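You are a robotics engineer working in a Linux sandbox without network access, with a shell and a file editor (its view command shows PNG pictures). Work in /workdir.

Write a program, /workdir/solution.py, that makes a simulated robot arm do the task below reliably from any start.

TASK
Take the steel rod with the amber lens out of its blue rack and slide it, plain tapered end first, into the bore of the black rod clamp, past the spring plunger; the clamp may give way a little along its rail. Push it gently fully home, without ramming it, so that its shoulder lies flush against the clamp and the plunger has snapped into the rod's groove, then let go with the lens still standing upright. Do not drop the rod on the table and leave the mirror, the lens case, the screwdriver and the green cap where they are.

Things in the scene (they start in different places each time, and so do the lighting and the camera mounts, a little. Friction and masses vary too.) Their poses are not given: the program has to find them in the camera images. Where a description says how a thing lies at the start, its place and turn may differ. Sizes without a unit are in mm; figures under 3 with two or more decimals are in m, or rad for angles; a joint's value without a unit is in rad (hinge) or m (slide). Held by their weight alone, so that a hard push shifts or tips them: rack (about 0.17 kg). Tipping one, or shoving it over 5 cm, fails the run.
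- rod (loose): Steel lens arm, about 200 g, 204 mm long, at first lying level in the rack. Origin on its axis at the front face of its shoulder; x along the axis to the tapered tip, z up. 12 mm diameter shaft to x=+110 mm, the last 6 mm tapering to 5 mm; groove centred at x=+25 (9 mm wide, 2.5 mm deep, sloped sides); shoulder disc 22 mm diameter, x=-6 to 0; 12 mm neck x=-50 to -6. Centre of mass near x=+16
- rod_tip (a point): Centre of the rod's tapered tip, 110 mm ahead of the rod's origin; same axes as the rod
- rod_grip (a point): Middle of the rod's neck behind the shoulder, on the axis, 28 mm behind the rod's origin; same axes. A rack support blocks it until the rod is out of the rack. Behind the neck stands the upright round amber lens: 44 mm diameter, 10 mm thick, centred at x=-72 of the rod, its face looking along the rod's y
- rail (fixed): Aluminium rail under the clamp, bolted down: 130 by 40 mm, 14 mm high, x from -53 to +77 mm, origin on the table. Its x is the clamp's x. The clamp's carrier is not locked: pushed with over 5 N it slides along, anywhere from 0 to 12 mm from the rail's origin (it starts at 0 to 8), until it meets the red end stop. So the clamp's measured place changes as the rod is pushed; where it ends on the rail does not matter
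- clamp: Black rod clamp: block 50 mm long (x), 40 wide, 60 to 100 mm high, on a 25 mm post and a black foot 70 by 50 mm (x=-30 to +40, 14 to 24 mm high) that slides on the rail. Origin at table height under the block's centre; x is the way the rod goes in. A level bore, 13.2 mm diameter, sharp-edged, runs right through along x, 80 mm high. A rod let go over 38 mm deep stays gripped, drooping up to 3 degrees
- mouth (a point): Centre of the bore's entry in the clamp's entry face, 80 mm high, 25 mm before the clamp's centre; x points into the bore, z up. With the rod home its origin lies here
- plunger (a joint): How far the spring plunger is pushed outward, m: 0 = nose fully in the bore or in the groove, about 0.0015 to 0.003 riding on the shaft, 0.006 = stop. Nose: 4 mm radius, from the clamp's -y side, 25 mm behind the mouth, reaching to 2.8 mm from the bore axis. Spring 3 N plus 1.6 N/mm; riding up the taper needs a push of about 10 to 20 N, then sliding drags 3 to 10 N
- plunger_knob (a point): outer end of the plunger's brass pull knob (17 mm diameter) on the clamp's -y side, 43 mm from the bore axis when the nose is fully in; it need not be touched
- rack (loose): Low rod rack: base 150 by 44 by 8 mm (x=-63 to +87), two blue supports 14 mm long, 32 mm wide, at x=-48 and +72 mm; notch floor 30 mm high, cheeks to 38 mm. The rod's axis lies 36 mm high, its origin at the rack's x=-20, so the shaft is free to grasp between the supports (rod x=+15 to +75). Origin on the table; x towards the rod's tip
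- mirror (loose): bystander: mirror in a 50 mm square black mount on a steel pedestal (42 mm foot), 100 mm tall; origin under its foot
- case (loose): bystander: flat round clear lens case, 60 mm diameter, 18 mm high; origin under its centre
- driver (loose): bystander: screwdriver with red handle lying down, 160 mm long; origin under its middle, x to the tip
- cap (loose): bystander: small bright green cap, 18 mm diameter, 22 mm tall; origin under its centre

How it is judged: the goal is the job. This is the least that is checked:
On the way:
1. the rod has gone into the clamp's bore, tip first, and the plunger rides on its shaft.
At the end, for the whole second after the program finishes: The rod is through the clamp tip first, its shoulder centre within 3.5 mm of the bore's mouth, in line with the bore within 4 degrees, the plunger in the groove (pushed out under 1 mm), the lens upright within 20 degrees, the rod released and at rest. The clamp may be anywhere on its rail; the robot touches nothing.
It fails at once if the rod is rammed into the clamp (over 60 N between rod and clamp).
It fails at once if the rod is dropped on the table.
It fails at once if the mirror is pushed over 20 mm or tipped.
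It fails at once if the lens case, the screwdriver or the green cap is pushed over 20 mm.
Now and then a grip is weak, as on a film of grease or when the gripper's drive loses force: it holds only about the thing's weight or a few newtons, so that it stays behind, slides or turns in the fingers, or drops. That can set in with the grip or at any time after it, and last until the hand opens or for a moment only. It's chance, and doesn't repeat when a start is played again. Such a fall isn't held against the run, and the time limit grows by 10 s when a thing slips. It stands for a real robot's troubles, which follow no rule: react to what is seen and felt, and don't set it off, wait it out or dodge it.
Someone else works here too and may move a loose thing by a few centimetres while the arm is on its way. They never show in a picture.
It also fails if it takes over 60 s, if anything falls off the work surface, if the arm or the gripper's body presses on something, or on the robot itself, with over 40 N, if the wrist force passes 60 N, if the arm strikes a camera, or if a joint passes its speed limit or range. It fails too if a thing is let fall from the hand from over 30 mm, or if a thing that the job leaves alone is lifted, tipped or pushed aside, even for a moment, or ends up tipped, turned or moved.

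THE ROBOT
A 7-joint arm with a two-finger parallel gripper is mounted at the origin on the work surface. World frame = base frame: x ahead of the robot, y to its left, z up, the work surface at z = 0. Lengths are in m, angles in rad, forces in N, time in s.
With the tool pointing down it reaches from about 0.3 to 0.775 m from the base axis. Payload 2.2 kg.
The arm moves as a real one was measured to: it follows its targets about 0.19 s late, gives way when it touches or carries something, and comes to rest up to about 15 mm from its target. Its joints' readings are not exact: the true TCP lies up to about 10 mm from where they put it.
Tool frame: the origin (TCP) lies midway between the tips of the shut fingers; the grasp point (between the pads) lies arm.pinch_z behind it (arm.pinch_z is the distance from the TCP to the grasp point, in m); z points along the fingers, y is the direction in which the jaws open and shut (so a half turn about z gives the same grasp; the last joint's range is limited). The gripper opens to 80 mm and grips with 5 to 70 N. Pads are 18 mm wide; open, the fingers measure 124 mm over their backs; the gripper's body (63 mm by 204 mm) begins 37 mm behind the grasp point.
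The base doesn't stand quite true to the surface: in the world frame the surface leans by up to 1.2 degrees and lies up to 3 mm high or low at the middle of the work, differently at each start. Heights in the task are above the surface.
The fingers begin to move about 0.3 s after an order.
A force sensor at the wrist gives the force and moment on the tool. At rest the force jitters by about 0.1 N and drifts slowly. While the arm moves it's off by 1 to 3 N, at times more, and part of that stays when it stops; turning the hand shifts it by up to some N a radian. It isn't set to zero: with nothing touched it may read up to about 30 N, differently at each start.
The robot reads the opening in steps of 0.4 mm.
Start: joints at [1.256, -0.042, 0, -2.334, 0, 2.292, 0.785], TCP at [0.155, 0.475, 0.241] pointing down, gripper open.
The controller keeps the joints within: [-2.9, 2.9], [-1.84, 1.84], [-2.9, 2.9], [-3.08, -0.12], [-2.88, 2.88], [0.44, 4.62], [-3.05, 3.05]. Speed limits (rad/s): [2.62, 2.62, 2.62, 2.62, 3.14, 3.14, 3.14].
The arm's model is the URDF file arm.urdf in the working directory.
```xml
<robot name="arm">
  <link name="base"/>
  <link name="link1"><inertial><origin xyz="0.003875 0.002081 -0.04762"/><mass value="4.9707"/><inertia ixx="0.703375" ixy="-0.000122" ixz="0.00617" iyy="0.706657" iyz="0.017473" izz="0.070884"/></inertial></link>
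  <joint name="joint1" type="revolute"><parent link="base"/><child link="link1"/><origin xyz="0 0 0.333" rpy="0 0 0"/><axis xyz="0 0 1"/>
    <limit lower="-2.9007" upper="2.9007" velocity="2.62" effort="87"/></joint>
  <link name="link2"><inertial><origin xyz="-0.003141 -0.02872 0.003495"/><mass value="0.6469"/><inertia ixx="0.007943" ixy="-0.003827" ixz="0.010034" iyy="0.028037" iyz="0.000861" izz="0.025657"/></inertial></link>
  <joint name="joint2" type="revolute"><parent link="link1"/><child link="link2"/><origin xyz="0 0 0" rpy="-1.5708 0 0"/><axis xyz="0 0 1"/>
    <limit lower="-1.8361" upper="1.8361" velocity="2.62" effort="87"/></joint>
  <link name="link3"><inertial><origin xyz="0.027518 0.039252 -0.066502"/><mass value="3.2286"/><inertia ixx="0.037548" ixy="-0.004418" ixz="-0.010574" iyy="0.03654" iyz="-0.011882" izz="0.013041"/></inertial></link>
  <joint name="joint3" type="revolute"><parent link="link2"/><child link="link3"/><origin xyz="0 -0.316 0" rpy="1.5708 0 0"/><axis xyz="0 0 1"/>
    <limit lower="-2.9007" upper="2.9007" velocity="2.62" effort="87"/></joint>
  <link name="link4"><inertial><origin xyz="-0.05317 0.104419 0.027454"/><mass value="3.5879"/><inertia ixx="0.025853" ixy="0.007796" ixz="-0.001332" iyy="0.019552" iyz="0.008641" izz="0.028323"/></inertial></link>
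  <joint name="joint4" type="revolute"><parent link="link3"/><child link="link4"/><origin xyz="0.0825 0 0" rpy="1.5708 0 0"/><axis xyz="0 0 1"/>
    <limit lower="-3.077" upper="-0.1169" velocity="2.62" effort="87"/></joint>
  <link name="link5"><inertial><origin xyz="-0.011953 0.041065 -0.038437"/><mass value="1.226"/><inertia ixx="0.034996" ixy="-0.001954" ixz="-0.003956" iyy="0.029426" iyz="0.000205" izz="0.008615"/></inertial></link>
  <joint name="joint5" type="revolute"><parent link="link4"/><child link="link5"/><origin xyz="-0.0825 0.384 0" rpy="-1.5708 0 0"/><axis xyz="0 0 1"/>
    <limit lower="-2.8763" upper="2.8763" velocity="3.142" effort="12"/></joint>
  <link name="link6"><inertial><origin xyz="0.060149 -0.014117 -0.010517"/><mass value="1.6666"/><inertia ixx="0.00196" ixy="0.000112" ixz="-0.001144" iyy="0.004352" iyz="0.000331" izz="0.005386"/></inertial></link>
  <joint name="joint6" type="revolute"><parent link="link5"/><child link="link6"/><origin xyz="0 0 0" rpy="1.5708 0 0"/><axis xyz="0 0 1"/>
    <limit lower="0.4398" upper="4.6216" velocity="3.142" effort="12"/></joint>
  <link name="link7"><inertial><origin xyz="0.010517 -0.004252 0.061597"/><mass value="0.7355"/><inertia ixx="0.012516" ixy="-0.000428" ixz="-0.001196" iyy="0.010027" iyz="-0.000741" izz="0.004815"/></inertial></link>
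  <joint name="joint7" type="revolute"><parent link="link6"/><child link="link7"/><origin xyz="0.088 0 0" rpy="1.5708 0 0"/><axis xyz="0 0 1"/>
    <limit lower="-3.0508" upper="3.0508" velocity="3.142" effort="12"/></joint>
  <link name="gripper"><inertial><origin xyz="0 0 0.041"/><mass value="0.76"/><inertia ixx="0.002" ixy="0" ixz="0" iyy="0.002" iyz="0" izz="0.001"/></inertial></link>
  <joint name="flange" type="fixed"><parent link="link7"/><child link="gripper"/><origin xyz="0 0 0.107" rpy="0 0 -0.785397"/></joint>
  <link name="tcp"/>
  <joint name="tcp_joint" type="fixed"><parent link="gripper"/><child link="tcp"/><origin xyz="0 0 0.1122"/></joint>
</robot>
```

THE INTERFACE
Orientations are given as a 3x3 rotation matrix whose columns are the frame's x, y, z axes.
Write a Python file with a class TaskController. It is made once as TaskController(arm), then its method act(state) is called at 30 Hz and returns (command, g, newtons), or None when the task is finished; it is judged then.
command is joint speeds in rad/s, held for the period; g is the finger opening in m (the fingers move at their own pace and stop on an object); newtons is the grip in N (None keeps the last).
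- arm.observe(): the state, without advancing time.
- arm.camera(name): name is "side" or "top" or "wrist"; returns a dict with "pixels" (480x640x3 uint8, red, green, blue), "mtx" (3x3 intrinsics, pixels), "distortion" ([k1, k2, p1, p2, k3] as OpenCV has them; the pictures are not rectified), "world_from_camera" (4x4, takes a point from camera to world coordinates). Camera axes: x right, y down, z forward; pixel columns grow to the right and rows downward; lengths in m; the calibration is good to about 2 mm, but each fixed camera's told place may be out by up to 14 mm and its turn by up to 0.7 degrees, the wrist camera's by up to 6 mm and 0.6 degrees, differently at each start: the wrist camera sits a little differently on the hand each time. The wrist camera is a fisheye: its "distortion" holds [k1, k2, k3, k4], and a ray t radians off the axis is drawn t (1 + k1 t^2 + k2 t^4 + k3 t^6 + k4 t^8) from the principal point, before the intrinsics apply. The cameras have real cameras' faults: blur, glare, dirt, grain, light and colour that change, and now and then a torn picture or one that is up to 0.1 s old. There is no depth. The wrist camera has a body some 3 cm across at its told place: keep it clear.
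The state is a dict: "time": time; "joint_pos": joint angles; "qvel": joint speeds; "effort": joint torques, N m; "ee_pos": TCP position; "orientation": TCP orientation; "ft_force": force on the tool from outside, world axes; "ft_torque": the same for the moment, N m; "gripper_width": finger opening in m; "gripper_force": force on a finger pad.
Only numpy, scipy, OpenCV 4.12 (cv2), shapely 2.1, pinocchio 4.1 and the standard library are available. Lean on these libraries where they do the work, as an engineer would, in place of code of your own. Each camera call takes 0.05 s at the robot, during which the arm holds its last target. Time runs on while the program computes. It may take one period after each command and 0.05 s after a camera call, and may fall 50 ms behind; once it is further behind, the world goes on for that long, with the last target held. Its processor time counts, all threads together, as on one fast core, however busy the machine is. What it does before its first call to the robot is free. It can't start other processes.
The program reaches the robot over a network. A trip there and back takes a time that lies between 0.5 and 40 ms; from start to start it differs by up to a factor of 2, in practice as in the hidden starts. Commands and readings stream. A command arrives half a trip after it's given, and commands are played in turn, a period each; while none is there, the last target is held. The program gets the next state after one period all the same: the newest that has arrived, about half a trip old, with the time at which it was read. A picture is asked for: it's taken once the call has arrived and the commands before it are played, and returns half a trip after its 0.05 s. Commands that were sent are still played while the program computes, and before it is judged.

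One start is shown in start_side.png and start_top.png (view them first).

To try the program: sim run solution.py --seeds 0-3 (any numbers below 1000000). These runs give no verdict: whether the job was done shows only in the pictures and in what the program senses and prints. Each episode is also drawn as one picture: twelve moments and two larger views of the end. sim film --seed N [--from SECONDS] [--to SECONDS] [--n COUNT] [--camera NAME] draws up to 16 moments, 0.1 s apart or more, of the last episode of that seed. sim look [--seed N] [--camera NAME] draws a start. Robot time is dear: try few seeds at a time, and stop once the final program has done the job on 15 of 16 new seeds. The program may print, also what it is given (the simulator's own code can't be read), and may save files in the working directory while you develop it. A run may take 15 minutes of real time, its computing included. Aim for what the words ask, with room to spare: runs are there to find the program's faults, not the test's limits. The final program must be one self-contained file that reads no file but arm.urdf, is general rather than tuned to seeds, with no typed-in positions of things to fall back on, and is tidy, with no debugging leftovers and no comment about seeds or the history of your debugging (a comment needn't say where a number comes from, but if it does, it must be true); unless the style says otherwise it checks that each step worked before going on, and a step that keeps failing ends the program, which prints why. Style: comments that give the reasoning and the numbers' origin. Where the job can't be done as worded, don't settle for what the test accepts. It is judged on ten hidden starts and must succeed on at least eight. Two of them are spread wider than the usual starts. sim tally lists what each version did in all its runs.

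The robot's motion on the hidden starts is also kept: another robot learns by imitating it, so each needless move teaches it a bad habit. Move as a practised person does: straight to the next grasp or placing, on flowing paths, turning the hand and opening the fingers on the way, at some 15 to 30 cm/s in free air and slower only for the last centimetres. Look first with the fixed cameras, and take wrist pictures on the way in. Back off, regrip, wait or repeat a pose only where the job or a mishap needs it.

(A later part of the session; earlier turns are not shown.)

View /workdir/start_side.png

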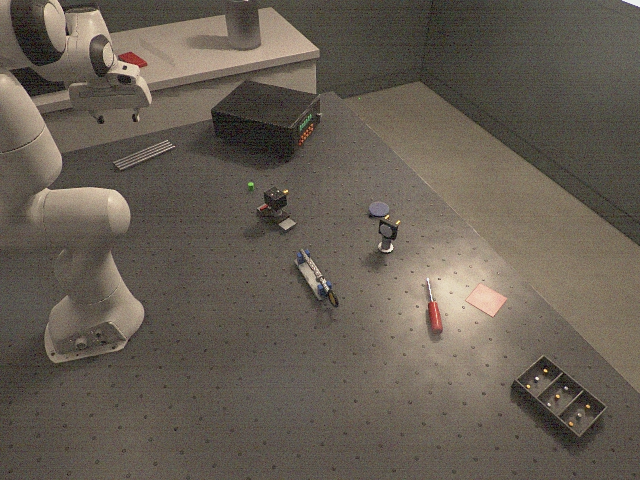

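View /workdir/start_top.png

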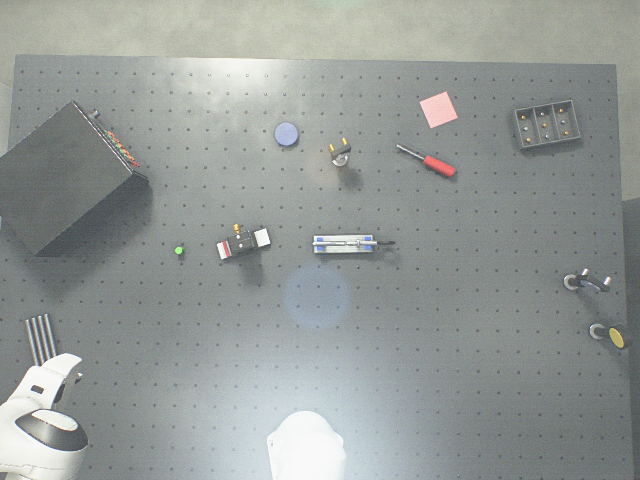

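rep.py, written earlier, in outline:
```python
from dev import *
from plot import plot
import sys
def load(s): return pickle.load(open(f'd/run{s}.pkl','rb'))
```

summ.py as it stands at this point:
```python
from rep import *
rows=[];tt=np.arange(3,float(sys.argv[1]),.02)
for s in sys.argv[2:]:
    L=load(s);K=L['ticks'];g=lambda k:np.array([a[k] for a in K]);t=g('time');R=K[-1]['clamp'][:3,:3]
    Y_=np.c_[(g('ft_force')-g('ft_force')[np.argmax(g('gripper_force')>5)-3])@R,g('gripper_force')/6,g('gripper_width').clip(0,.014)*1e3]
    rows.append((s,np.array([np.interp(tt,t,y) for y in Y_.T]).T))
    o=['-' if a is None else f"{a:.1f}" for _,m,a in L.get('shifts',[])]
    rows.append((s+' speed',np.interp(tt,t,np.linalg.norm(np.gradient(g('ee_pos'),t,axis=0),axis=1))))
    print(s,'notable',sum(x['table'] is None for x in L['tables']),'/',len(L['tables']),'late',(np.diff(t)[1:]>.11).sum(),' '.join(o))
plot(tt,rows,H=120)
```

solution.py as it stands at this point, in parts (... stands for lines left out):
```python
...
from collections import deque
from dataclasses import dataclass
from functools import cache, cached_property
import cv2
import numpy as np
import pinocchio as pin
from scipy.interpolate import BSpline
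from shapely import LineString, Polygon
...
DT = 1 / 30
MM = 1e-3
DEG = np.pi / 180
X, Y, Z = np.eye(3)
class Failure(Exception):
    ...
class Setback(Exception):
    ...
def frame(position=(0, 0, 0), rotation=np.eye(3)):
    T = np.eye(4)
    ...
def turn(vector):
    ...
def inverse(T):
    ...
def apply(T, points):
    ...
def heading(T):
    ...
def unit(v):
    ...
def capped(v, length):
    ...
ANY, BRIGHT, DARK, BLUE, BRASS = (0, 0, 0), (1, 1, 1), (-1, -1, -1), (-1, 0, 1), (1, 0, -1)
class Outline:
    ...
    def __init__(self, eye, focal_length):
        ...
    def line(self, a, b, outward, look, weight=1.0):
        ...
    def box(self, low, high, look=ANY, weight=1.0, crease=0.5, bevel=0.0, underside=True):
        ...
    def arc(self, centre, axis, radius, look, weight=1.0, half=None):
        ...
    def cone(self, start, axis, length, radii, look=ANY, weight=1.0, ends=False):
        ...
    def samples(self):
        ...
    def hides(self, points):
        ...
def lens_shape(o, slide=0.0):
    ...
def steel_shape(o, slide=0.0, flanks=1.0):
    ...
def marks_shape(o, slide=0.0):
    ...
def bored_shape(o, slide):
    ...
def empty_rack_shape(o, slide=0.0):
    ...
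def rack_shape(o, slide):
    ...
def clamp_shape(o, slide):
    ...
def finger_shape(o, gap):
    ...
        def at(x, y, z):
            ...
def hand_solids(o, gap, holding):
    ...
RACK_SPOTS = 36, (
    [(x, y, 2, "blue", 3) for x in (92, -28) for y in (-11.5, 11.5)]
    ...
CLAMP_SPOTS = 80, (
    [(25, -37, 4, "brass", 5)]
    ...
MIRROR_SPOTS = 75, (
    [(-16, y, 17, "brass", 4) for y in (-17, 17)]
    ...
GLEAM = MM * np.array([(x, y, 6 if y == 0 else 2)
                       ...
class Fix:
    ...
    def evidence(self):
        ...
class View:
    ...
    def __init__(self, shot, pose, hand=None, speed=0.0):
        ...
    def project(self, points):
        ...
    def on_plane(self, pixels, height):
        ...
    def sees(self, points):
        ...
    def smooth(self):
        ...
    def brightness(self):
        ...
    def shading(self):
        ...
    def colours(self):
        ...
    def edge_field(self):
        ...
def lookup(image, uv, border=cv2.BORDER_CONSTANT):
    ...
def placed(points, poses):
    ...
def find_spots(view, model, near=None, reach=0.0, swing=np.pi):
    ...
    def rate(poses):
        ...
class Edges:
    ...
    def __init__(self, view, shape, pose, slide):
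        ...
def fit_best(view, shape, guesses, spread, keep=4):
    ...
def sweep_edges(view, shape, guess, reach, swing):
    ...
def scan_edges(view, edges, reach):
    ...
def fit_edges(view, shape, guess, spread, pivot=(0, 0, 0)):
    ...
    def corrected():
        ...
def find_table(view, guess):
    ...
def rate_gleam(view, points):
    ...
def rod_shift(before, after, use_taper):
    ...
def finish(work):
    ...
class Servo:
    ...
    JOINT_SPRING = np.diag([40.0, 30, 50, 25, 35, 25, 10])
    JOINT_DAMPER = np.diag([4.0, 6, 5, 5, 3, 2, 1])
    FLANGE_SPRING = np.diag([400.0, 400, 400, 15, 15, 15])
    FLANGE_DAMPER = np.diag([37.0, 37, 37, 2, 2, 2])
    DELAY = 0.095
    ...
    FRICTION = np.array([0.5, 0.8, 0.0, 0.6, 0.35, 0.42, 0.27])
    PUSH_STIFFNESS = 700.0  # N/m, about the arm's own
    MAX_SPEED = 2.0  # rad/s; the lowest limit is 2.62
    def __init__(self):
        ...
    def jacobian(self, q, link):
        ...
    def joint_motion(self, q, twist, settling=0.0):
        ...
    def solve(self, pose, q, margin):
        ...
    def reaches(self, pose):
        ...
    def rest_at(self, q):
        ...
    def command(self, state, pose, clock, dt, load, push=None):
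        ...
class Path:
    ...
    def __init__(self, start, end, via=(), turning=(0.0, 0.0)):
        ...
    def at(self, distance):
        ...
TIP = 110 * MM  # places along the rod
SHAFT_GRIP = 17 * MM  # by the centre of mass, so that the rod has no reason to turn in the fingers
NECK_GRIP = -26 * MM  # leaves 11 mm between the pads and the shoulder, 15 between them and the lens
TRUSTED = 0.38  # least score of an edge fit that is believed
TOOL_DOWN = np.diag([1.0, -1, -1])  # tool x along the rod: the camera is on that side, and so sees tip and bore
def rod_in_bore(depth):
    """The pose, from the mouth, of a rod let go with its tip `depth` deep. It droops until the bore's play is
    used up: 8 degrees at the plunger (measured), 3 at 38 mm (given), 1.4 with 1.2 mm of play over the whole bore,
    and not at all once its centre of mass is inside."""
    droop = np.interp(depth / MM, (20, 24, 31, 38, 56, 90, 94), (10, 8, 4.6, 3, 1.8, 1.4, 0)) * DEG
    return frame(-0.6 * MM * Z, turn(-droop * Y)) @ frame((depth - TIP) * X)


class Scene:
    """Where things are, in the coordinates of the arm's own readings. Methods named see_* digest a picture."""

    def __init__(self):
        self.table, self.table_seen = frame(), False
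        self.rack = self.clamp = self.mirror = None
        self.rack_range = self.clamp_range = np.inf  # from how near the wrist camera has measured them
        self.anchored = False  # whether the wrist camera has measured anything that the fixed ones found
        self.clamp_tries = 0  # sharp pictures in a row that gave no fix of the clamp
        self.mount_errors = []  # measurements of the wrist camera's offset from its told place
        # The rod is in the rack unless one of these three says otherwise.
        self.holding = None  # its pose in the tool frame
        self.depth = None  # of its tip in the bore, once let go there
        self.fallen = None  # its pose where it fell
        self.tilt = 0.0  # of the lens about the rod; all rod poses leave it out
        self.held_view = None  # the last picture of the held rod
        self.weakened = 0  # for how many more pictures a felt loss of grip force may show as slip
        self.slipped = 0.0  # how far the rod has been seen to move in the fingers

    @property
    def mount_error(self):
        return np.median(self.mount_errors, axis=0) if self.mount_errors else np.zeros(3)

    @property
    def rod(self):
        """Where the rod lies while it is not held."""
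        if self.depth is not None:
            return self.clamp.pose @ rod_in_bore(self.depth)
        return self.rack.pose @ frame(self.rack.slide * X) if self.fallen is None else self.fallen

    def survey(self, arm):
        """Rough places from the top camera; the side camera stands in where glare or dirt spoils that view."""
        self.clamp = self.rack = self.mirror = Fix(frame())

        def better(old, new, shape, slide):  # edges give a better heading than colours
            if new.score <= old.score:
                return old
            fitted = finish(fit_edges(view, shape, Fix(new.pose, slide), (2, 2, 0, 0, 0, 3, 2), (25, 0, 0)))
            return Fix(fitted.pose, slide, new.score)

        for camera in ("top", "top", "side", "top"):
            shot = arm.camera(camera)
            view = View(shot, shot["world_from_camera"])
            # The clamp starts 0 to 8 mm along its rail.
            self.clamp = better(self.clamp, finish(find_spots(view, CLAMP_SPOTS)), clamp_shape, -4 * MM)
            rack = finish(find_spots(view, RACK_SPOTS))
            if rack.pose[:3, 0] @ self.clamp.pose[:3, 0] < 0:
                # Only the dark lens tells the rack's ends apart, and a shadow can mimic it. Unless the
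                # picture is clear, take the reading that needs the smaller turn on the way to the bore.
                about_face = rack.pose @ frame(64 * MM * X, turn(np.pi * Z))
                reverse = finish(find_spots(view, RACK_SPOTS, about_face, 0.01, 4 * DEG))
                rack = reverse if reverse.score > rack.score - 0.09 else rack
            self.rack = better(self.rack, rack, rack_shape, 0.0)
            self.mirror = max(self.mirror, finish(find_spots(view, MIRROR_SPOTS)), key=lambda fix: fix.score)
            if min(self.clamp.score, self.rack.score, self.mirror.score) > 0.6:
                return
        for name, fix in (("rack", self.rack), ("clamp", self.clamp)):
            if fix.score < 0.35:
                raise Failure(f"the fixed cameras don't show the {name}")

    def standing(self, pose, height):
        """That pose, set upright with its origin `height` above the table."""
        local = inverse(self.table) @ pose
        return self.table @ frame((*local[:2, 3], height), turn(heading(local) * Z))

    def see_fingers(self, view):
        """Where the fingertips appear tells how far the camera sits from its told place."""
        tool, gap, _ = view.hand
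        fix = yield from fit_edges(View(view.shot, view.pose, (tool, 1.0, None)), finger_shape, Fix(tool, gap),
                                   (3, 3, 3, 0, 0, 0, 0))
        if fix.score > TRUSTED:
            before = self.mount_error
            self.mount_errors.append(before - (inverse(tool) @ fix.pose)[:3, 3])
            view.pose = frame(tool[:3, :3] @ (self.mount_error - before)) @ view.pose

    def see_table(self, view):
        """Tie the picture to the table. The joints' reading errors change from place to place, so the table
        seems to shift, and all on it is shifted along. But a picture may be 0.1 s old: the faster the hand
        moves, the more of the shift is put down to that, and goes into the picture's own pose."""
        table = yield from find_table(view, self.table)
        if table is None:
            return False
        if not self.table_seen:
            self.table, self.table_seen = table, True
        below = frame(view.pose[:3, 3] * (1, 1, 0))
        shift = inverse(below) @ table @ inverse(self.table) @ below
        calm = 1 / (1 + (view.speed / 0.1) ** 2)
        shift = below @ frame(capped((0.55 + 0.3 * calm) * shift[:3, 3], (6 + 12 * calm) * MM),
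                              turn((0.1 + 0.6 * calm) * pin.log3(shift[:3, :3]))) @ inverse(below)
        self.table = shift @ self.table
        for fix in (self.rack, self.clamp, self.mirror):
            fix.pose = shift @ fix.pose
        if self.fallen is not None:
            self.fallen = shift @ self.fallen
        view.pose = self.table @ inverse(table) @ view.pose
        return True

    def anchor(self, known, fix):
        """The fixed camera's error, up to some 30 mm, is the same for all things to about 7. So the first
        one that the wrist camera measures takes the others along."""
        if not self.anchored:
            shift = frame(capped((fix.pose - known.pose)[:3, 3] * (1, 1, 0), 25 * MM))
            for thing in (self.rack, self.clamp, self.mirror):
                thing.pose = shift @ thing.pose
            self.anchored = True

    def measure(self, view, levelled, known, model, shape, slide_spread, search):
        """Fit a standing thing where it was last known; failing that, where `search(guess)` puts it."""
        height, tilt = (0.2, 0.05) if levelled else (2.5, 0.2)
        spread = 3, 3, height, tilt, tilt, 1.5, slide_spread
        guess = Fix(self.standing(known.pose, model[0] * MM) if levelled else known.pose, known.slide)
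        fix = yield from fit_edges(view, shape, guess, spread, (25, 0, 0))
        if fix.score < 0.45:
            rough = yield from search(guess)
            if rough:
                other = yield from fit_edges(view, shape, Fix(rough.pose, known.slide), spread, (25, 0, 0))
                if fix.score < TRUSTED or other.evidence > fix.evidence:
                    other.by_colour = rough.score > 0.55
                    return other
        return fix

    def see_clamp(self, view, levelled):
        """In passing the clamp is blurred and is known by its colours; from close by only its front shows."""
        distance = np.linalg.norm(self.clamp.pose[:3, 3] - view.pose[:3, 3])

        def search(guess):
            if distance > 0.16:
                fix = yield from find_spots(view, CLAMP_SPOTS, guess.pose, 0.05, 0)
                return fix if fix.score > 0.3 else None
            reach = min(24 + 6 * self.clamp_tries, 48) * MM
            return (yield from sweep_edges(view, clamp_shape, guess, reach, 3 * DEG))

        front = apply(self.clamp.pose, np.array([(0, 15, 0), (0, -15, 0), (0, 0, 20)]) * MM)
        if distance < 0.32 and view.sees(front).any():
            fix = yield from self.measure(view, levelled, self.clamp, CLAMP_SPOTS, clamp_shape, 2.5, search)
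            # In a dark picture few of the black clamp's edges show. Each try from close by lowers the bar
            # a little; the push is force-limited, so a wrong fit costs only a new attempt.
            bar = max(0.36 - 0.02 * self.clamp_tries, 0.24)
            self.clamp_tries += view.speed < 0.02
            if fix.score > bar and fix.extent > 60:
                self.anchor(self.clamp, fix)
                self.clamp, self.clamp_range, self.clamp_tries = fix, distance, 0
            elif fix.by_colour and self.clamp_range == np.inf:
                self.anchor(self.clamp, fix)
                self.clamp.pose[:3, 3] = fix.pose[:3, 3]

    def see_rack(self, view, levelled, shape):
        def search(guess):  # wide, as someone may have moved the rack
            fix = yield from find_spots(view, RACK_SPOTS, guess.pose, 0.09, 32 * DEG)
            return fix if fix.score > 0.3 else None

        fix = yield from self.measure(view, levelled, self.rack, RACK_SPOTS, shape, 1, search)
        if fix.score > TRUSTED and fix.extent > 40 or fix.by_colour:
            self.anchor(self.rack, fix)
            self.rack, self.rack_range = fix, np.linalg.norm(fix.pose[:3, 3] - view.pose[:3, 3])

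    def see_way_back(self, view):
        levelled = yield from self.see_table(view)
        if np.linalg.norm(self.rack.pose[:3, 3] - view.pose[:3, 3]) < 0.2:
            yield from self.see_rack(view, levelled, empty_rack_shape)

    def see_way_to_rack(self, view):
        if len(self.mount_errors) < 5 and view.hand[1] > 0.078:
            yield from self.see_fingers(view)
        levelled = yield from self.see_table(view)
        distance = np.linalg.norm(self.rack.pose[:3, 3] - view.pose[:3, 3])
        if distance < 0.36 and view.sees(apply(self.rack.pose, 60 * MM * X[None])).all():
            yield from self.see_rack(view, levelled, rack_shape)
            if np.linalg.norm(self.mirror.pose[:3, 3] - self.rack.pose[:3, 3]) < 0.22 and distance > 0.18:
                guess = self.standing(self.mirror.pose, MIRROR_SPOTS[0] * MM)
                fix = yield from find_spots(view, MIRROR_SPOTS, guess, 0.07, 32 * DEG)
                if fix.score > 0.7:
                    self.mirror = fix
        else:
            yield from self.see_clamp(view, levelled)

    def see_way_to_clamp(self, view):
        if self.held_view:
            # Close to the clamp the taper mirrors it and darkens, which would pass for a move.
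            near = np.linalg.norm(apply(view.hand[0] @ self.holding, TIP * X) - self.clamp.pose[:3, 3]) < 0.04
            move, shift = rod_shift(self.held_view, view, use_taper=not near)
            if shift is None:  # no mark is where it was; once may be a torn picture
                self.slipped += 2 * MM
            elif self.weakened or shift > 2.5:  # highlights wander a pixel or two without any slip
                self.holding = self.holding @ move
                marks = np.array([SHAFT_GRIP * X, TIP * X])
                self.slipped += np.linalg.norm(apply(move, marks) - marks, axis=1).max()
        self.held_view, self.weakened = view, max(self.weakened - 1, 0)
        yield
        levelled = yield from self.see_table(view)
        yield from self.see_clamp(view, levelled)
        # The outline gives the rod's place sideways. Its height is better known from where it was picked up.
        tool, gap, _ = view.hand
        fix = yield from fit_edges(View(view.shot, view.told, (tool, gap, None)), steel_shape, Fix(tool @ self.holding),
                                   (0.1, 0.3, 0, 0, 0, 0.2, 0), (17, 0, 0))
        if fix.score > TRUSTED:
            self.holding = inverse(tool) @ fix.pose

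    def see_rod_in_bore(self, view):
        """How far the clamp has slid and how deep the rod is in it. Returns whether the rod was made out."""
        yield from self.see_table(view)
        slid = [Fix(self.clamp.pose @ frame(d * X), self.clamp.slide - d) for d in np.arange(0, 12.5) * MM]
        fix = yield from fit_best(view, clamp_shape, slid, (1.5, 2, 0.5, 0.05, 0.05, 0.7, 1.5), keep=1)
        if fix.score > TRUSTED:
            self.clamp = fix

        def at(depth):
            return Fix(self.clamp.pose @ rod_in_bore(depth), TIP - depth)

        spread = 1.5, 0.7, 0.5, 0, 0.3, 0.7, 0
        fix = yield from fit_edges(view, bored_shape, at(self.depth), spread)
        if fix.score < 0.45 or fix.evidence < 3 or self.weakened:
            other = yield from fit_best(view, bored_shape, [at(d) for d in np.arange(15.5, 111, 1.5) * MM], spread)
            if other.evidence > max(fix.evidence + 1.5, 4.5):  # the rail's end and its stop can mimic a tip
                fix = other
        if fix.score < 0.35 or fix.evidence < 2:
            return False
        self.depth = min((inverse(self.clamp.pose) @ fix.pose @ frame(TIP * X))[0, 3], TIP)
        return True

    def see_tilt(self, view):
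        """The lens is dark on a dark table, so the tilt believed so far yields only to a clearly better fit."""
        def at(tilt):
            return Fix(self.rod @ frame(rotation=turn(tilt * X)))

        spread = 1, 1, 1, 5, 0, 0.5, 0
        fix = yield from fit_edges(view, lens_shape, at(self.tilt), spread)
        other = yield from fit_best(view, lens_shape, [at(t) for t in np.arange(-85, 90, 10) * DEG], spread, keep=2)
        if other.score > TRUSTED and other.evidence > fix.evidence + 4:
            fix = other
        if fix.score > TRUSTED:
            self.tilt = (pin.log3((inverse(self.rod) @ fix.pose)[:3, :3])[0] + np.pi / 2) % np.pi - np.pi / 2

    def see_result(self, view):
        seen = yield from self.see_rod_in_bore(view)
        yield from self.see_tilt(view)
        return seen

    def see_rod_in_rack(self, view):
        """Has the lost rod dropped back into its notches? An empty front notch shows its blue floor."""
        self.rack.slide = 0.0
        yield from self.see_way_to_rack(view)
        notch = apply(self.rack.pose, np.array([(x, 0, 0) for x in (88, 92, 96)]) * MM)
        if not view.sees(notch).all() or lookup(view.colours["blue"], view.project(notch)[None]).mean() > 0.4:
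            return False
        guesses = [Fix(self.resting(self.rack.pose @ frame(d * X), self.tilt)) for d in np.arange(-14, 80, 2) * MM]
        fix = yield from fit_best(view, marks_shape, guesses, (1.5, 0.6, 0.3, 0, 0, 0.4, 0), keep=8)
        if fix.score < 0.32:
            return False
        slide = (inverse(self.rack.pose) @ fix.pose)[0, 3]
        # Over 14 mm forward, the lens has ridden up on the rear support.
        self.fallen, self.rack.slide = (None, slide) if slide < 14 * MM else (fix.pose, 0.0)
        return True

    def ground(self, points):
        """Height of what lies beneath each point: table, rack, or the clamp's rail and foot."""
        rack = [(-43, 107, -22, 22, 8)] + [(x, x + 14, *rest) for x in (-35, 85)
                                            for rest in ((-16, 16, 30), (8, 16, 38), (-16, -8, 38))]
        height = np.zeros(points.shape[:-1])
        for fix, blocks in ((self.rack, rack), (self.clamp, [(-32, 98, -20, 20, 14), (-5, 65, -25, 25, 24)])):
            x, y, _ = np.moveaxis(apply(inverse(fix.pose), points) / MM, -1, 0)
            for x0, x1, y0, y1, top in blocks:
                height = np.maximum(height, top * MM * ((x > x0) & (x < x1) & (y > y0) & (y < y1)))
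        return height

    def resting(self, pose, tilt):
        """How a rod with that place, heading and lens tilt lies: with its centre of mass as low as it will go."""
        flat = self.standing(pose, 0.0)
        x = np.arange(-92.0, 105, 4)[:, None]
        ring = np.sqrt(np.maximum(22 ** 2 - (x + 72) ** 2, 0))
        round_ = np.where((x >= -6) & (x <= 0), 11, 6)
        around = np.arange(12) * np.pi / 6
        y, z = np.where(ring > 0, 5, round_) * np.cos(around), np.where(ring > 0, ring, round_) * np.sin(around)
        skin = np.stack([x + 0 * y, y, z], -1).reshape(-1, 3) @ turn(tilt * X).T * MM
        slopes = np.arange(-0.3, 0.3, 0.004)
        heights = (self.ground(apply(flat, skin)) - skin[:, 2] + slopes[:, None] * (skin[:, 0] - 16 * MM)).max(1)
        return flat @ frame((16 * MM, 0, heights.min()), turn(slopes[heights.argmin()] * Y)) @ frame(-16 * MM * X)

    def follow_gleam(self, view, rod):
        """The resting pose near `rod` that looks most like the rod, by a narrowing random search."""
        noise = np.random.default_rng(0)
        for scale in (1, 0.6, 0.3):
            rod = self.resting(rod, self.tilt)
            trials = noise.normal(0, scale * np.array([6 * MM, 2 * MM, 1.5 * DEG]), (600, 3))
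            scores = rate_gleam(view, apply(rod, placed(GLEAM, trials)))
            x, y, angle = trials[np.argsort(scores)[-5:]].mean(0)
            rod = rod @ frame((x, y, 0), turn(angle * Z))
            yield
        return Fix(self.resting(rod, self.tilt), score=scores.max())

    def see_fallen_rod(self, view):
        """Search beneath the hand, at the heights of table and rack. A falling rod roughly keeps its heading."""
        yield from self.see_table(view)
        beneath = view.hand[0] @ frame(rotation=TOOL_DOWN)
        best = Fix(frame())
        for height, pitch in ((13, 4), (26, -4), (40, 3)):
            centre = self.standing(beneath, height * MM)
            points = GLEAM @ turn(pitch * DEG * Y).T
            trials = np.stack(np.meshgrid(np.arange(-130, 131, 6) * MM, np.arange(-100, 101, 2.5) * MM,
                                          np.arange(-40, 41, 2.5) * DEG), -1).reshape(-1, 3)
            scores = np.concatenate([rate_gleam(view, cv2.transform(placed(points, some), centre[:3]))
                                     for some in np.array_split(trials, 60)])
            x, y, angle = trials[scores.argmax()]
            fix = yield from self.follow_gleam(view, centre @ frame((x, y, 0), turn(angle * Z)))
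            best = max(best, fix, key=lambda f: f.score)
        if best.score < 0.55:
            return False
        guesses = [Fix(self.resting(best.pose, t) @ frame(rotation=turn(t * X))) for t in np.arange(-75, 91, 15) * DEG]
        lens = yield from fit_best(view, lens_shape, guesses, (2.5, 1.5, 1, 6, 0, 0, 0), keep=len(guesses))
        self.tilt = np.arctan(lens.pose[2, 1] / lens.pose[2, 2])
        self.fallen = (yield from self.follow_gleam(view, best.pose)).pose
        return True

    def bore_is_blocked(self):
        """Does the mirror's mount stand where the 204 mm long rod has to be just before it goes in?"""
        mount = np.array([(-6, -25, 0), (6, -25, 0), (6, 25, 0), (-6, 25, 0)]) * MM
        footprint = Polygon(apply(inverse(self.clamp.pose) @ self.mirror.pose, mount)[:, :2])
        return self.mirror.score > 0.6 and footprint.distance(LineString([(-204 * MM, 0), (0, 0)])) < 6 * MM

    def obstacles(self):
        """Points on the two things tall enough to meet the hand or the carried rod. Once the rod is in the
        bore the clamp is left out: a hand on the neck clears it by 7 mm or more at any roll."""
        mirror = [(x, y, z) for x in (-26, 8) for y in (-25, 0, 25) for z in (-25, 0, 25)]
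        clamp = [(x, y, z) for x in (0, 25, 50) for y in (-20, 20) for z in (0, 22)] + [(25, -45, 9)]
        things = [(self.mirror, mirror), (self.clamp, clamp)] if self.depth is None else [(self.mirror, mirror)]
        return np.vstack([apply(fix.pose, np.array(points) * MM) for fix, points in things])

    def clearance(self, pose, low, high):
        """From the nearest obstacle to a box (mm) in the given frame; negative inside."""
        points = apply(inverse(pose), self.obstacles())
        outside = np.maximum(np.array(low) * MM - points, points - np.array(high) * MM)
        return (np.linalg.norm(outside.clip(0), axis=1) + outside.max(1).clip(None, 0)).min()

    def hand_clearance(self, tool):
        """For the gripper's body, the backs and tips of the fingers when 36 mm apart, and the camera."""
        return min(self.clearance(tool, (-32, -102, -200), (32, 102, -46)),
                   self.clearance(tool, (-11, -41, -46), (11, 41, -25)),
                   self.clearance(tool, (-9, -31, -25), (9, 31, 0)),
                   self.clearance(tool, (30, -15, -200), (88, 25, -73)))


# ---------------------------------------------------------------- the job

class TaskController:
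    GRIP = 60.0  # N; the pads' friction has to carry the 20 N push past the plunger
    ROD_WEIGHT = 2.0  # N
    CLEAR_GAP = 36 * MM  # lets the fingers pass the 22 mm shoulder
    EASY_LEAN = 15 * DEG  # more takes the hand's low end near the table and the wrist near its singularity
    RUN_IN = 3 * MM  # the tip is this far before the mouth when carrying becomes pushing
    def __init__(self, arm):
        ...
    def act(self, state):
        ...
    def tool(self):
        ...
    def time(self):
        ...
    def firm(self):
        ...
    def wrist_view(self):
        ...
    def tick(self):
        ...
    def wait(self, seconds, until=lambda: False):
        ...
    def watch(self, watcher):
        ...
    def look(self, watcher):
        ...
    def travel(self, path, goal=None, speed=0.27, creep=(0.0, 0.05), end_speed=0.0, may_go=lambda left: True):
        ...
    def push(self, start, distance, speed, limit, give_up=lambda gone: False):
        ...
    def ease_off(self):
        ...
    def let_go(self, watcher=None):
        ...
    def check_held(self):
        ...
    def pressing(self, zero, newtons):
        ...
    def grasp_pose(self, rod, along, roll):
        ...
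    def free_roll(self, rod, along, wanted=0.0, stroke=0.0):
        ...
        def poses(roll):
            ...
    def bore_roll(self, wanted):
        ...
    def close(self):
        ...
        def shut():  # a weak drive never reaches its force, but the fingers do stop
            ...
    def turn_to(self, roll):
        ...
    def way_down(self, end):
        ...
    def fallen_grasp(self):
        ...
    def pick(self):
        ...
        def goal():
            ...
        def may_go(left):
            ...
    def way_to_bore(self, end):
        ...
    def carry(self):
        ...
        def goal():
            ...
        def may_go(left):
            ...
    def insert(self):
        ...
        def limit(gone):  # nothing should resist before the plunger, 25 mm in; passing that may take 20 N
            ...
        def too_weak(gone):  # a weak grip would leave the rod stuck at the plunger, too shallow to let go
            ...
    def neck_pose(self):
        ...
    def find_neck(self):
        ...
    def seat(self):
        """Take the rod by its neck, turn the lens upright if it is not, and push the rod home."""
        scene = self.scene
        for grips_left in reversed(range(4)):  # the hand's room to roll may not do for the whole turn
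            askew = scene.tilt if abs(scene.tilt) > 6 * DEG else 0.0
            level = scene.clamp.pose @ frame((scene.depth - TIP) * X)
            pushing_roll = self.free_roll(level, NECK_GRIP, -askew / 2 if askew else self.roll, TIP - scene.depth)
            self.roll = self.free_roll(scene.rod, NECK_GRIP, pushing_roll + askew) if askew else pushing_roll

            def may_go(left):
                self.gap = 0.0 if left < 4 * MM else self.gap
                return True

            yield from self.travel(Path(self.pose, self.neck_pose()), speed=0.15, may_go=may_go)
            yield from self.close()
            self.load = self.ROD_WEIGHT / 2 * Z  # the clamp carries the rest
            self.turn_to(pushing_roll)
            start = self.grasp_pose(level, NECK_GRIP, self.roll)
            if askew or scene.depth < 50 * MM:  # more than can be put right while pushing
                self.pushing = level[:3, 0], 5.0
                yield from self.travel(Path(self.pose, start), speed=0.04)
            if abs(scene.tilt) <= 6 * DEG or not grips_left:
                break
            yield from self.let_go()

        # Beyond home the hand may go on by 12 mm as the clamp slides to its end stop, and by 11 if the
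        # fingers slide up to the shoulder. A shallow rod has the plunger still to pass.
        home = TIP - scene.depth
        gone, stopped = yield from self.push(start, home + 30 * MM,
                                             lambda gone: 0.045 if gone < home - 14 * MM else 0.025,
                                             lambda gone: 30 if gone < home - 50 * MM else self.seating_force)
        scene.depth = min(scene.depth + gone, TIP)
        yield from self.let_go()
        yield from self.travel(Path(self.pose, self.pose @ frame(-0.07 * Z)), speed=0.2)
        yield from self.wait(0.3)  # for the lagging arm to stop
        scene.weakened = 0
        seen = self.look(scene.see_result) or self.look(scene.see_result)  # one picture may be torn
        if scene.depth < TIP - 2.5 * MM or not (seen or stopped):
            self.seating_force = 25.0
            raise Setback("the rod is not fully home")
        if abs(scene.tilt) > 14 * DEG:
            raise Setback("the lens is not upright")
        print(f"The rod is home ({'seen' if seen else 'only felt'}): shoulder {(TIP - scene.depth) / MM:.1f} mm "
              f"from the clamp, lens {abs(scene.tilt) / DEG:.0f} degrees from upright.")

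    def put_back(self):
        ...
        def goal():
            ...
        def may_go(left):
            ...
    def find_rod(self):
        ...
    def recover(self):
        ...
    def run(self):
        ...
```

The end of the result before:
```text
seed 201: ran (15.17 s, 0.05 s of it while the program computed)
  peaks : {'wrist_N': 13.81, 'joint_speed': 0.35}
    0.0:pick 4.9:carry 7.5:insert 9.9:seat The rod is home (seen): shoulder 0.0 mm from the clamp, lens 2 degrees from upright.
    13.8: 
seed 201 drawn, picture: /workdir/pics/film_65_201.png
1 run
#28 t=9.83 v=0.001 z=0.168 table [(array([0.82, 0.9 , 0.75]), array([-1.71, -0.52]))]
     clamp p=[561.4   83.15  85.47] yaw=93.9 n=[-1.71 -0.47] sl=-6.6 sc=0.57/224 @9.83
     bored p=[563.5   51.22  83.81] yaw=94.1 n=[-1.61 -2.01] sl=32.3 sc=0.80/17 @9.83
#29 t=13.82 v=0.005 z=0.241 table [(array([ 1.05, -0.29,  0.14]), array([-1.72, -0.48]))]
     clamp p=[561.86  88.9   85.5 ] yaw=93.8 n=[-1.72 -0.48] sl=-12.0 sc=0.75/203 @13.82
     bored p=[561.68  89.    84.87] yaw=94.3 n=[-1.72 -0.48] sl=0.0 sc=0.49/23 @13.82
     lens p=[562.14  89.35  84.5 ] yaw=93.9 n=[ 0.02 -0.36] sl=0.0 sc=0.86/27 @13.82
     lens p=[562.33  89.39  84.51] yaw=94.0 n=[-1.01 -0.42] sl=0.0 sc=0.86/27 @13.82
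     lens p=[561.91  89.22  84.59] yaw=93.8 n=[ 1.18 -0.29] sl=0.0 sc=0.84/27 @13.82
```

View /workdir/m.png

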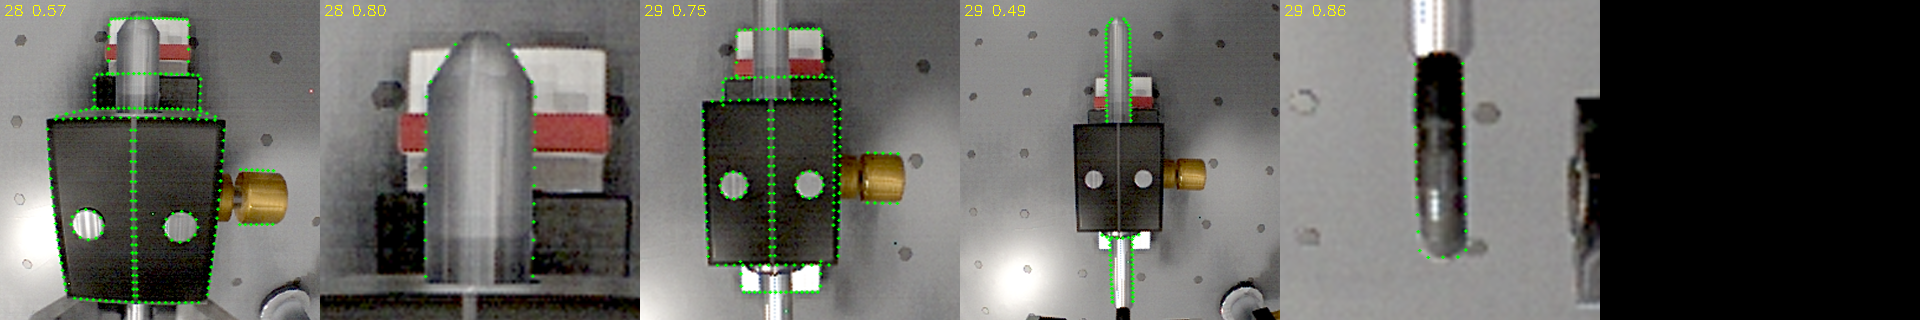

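```bash
cd /workdir && cat > t24.py <<'E'
from rep import *
def scene(d):
    S=Scene()
    for k,x in d.items(): setattr(S,k,Fix(**x) if isinstance(x,dict) else x)
    return S
for k in (9,10,11,12,13,14,15,101,102,107,126,141,148,201):
    L=load(k);sh=L['shots'][-1];P=[a for a in L['ticks'] if a['ph']=='seat/push']
    i=max(j for j,s in enumerate(L['shots']) if s['t']<P[0]['time']);s0=L['shots'][i];S=scene(s0['scene']);finish(S.see_rod_in_bore(View(s0['shot'],s0['pose'],s0['hand'],s0['speed'])))
    C=P[0]['clamp'];x=apply(inverse(C),P[-1]['ee_pos'])[0]
    out=[]
    for d0 in (110,108,106):
        T=scene(sh['scene']);T.depth=d0*MM;ok=finish(T.see_rod_in_bore(View(sh['shot'],sh['pose'],sh['hand'],sh['speed'])));out.append(round(float(T.depth/MM),1) if ok else None)
    print(k,f'depth0 {S.depth/MM:.1f} slide0 {S.clamp.slide/MM:.1f} reckoned {(x-NECK_GRIP+TIP-.012-S.clamp.slide)/MM:.1f}',out)
E
python t24.py
```

```text
9 depth0 76.2 slide0 -7.1 reckoned 109.5 [110.0, 109.9, 109.8]
10 depth0 75.0 slide0 -4.9 reckoned 109.9 [110.0, 109.8, 109.6]
11 depth0 75.0 slide0 -2.1 reckoned 114.8 [110.0, 110.0, 110.0]
12 depth0 75.9 slide0 -3.5 reckoned 114.9 [110.0, None, None]
13 depth0 74.3 slide0 -1.2 reckoned 109.8 [110.0, 110.0, 109.9]
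14 depth0 79.6 slide0 -6.0 reckoned 111.0 [110.0, 109.9, None]
15 depth0 75.8 slide0 -4.6 reckoned 109.3 [109.7, 109.5, None]
101 depth0 76.7 slide0 -3.7 reckoned 109.9 [110.0, 109.8, 109.6]
102 depth0 75.7 slide0 -6.3 reckoned 114.3 [None, None, None]
107 depth0 75.6 slide0 -4.8 reckoned 110.8 [110.0, 109.7, None]
126 depth0 76.2 slide0 -1.8 reckoned 110.7 [110.0, 110.0, 110.0]
141 depth0 78.1 slide0 -5.1 reckoned 112.1 [None, None, None]
148 depth0 79.1 slide0 -3.7 reckoned 104.6 [110.0, 110.0, 110.0]
201 depth0 77.9 slide0 -6.6 reckoned 109.9 [110.0, 110.0, 109.8]
```

```bash
cd /workdir && cat >> t24.py <<'E'
    print('      minF',round(min(a['gripper_force'] for a in P),1),'start',round((apply(inverse(C),P[0]['ee_pos'])[0]-NECK_GRIP+TIP)/MM,1),'final slide',round(T.clamp.slide/MM,1),'moved',round((inverse(C)@T.clamp.pose)[0,3]/MM,1),'t',round(P[0]['time'],1),round(P[-1]['time'],1))
E
python t24.py; python summ.py 16 11 12 102 148 201 >/dev/null
```

View /workdir/p.png

```text
9 depth0 76.2 slide0 -7.1 reckoned 109.5 [110.0, 109.9, 109.8]
      minF 60.0 start 75.4 final slide -12.1 moved 5.7 t 10.4 11.8
10 depth0 75.0 slide0 -4.9 reckoned 109.9 [110.0, 109.8, 109.6]
      minF 60.0 start 74.2 final slide -12.4 moved 7.5 t 10.5 12.1
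11 depth0 75.0 slide0 -2.1 reckoned 114.8 [110.0, 110.0, 110.0]
      minF 27.0 start 74.1 final slide -12.1 moved 10.5 t 11.1 13.0
12 depth0 75.9 slide0 -3.5 reckoned 114.9 [110.0, None, None]
      minF 11.5 start 75.2 final slide -12.0 moved 8.8 t 11.0 12.9
13 depth0 74.3 slide0 -1.2 reckoned 109.8 [110.0, 110.0, 109.9]
      minF 59.9 start 73.8 final slide -12.0 moved 11.4 t 10.1 11.8
14 depth0 79.6 slide0 -6.0 reckoned 111.0 [110.0, 109.9, None]
      minF 60.0 start 79.6 final slide -12.0 moved 6.1 t 10.3 11.9
15 depth0 75.8 slide0 -4.6 reckoned 109.3 [109.7, 109.5, None]
      minF 60.0 start 76.0 final slide -11.9 moved 8.3 t 16.2 17.8
101 depth0 76.7 slide0 -3.7 reckoned 109.9 [110.0, 109.8, 109.6]
      minF 60.0 start 76.1 final slide -12.0 moved 8.5 t 9.9 11.6
102 depth0 75.7 slide0 -6.3 reckoned 114.3 [None, None, None]
      minF 6.8 start 74.9 final slide -12.1 moved 6.2 t 10.5 12.3
107 depth0 75.6 slide0 -4.8 reckoned 110.8 [110.0, 109.7, None]
      minF 60.0 start 75.6 final slide -12.1 moved 8.3 t 11.4 13.0
126 depth0 76.2 slide0 -1.8 reckoned 110.7 [110.0, 110.0, 110.0]
      minF 60.0 start 76.1 final slide -12.2 moved 10.7 t 12.2 14.0
141 depth0 78.1 slide0 -5.1 reckoned 112.1 [None, None, None]
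      minF 60.0 start 78.6 final slide -12.1 moved 7.1 t 11.3 12.9
148 depth0 79.1 slide0 -3.7 reckoned 104.6 [110.0, 110.0, 110.0]
      minF 59.9 start 74.0 final slide -12.1 moved 8.8 t 11.3 12.8
201 depth0 77.9 slide0 -6.6 reckoned 109.9 [110.0, 110.0, 109.8]
      minF 59.9 start 77.0 final slide -12.0 moved 5.7 t 10.9 12.4
```

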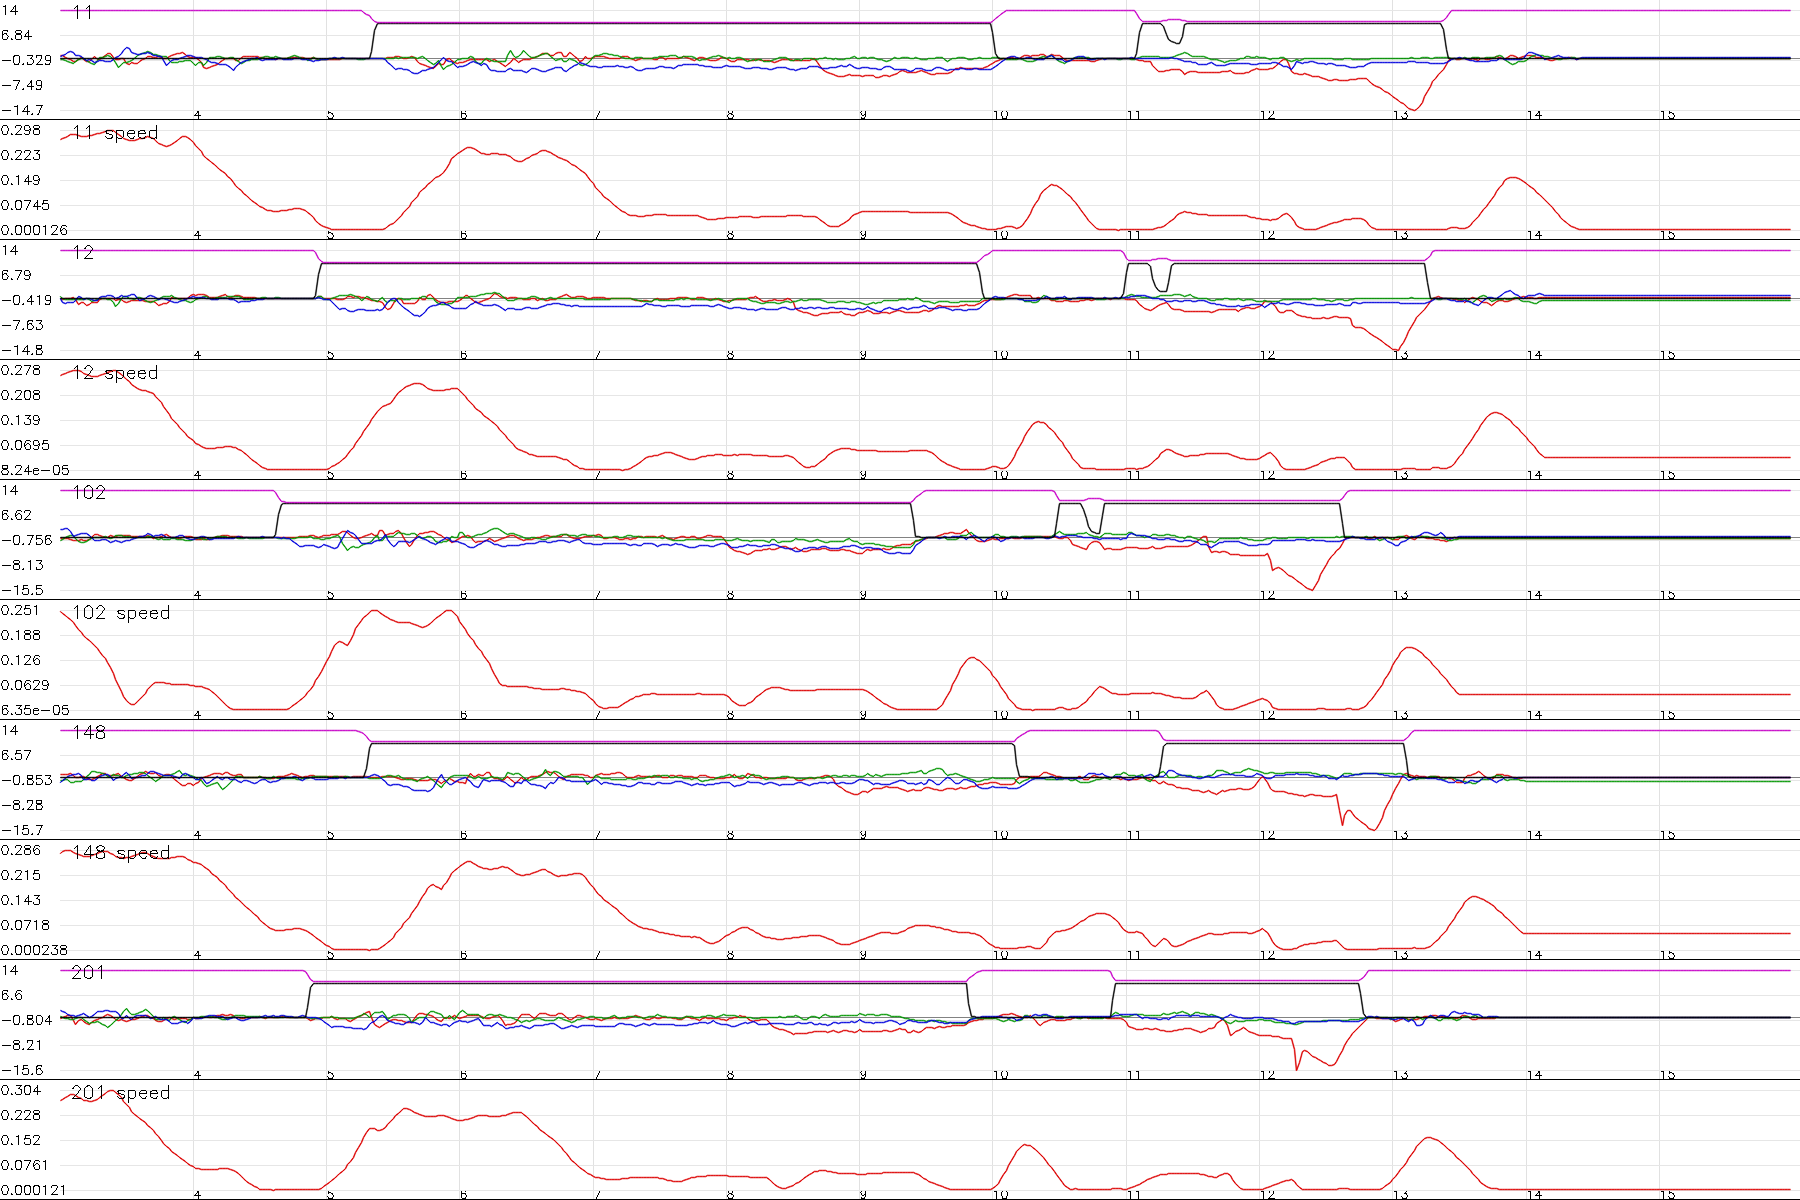

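```bash
cd /workdir && python - <<'E'
def sub(f,a,b):
    s=open(f).read();assert s.count(a)==1,(a,s.count(a));open(f,'w').write(s.replace(a,b))
d='d_task.py'
sub(d,'''    def see_rod_in_bore(self, view):
        """How far the clamp has slid and how deep the rod is in it. Returns whether the rod was made out."""''',
'''    def see_rod_in_bore(self, view, least=0.0):
        """How far the clamp has slid and how deep the rod is in it. Returns whether the rod was made out;
        a depth under `least` is known to be a misreading."""''')
sub(d,'''            other = yield from fit_best(view, bored_shape, [at(d) for d in np.arange(15.5, 111, 1.5) * MM], spread)''',
'''            guesses = [at(depth) for depth in np.arange(TIP, max(least, 15 * MM), -1.5 * MM)]
            other = yield from fit_best(view, bored_shape, guesses, spread)''')
sub(d,'''        if fix.score < 0.35 or fix.evidence < 2:
            return False
        self.depth = min((inverse(self.clamp.pose) @ fix.pose @ frame(TIP * X))[0, 3], TIP)
''','''        depth = apply(inverse(self.clamp.pose) @ fix.pose, TIP * X)[0]
        if fix.score < 0.35 or fix.evidence < 2 or depth < least:
            return False
        self.depth = min(depth, TIP)
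''')
sub(d,'''    def see_result(self, view):
        seen = yield from self.see_rod_in_bore(view)''','''    def see_result(self, view, least):
        seen = yield from self.see_rod_in_bore(view, least)''')
sub(d,'''        scene.depth = min(scene.depth + gone, TIP)
        yield from self.let_go()
''','''        reckoned = scene.depth + gone - (12 * MM + scene.clamp.slide)
        scene.depth = min(scene.depth + gone, TIP)
        yield from self.withdraw(reckoned, stopped)

    def withdraw(self, reckoned, stopped):
        """Let go, lift the hand clear and check the result. The depth `reckoned` from the hand's travel is good
        to about 2 mm, or up to 11 too great if the fingers slid. A hard stop just where home should be settles
        the matter; otherwise the picture decides."""
        scene = self.scene
        yield from self.let_go()
''')
sub(d,'''        seen = self.look(scene.see_result) or self.look(scene.see_result)  # one picture may be torn
        if scene.depth < TIP - 2.5 * MM or not (seen or stopped):
            self.seating_force = 25.0
''','''        flush = TIP - 2.5 * MM  # the plunger is then in the groove, which lies 25 mm from the shoulder
        least = flush if stopped and abs(reckoned - TIP) < 2.5 * MM else min(reckoned, TIP) - 14 * MM
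        seen = any(self.look(lambda view: scene.see_result(view, least)) for _ in range(2))  # one may be torn
        if scene.depth < flush or not (seen or stopped):
            if stopped and self.seating_force == self.HARD_PUSH:
                raise Failure("the rod goes no further, yet it doesn't look fully home")
            self.seating_force = self.HARD_PUSH
''')
sub(d,"    ROD_WEIGHT = 2.0","    HARD_PUSH = 25.0  # N, for a second try at seating; ramming begins at 60\n    ROD_WEIGHT = 2.0")
sub(d,'''        print(f"The rod is home ({'seen' if seen else 'only felt'}): shoulder {(TIP - scene.depth) / MM:.1f} mm "
              f"from the clamp, lens {abs(scene.tilt) / DEG:.0f} degrees from upright.")''',
'''        proof = f"shoulder seen {(TIP - scene.depth) / MM:.1f} mm from the clamp" if seen else "stop felt but not seen"
        print(f"The rod is home: {proof}, lens {abs(scene.tilt) / DEG:.0f} degrees from upright.")''')
E
cat a_head.py b_vision.py c_servo.py d_task.py > solution.py; md5sum solution.py; awk 'length>120' solution.py; sim run solution.py --seeds 204-207 | sed 's/(forces smoothed.*limit)//'
```

```text
5bf5982680a4f194187c09b943615239  solution.py
seed 204: ran (15.84 s, 0.39 s of it while the program computed)
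  peaks : {'wrist_N': 14.61, 'joint_speed': 0.48}
  printed:
    The rod is home: shoulder seen 0.2 mm from the clamp, lens 2 degrees from upright.
seed 205: ran (20.28 s, 0.35 s of it while the program computed)
  peaks : {'wrist_N': 15.41, 'joint_speed': 0.36}
  printed:
    At 8.3 s the rod did not go into the bore.
    The rod is home: shoulder seen 0.6 mm from the clamp, lens 1 degrees from upright.
seed 206: ran (15.12 s, 0.67 s of it while the program computed)
  peaks : {'wrist_N': 14.44, 'joint_speed': 0.33}
  printed:
    The rod is home: shoulder seen 0.0 mm from the clamp, lens 3 degrees from upright.
seed 207: ran (14.55 s, 0.3 s of it while the program computed)
  peaks : {'wrist_N': 13.98, 'joint_speed': 0.46}
  printed:
    The rod is home: shoulder seen 0.2 mm from the clamp, lens 3 degrees from upright.
seed 204 drawn, picture: /workdir/pics/film_69_204.png
seed 205 drawn, picture: /workdir/pics/film_69_205.png
seed 206 drawn, picture: /workdir/pics/film_69_206.png
seed 207 drawn, picture: /workdir/pics/film_69_207.png
4 run
```

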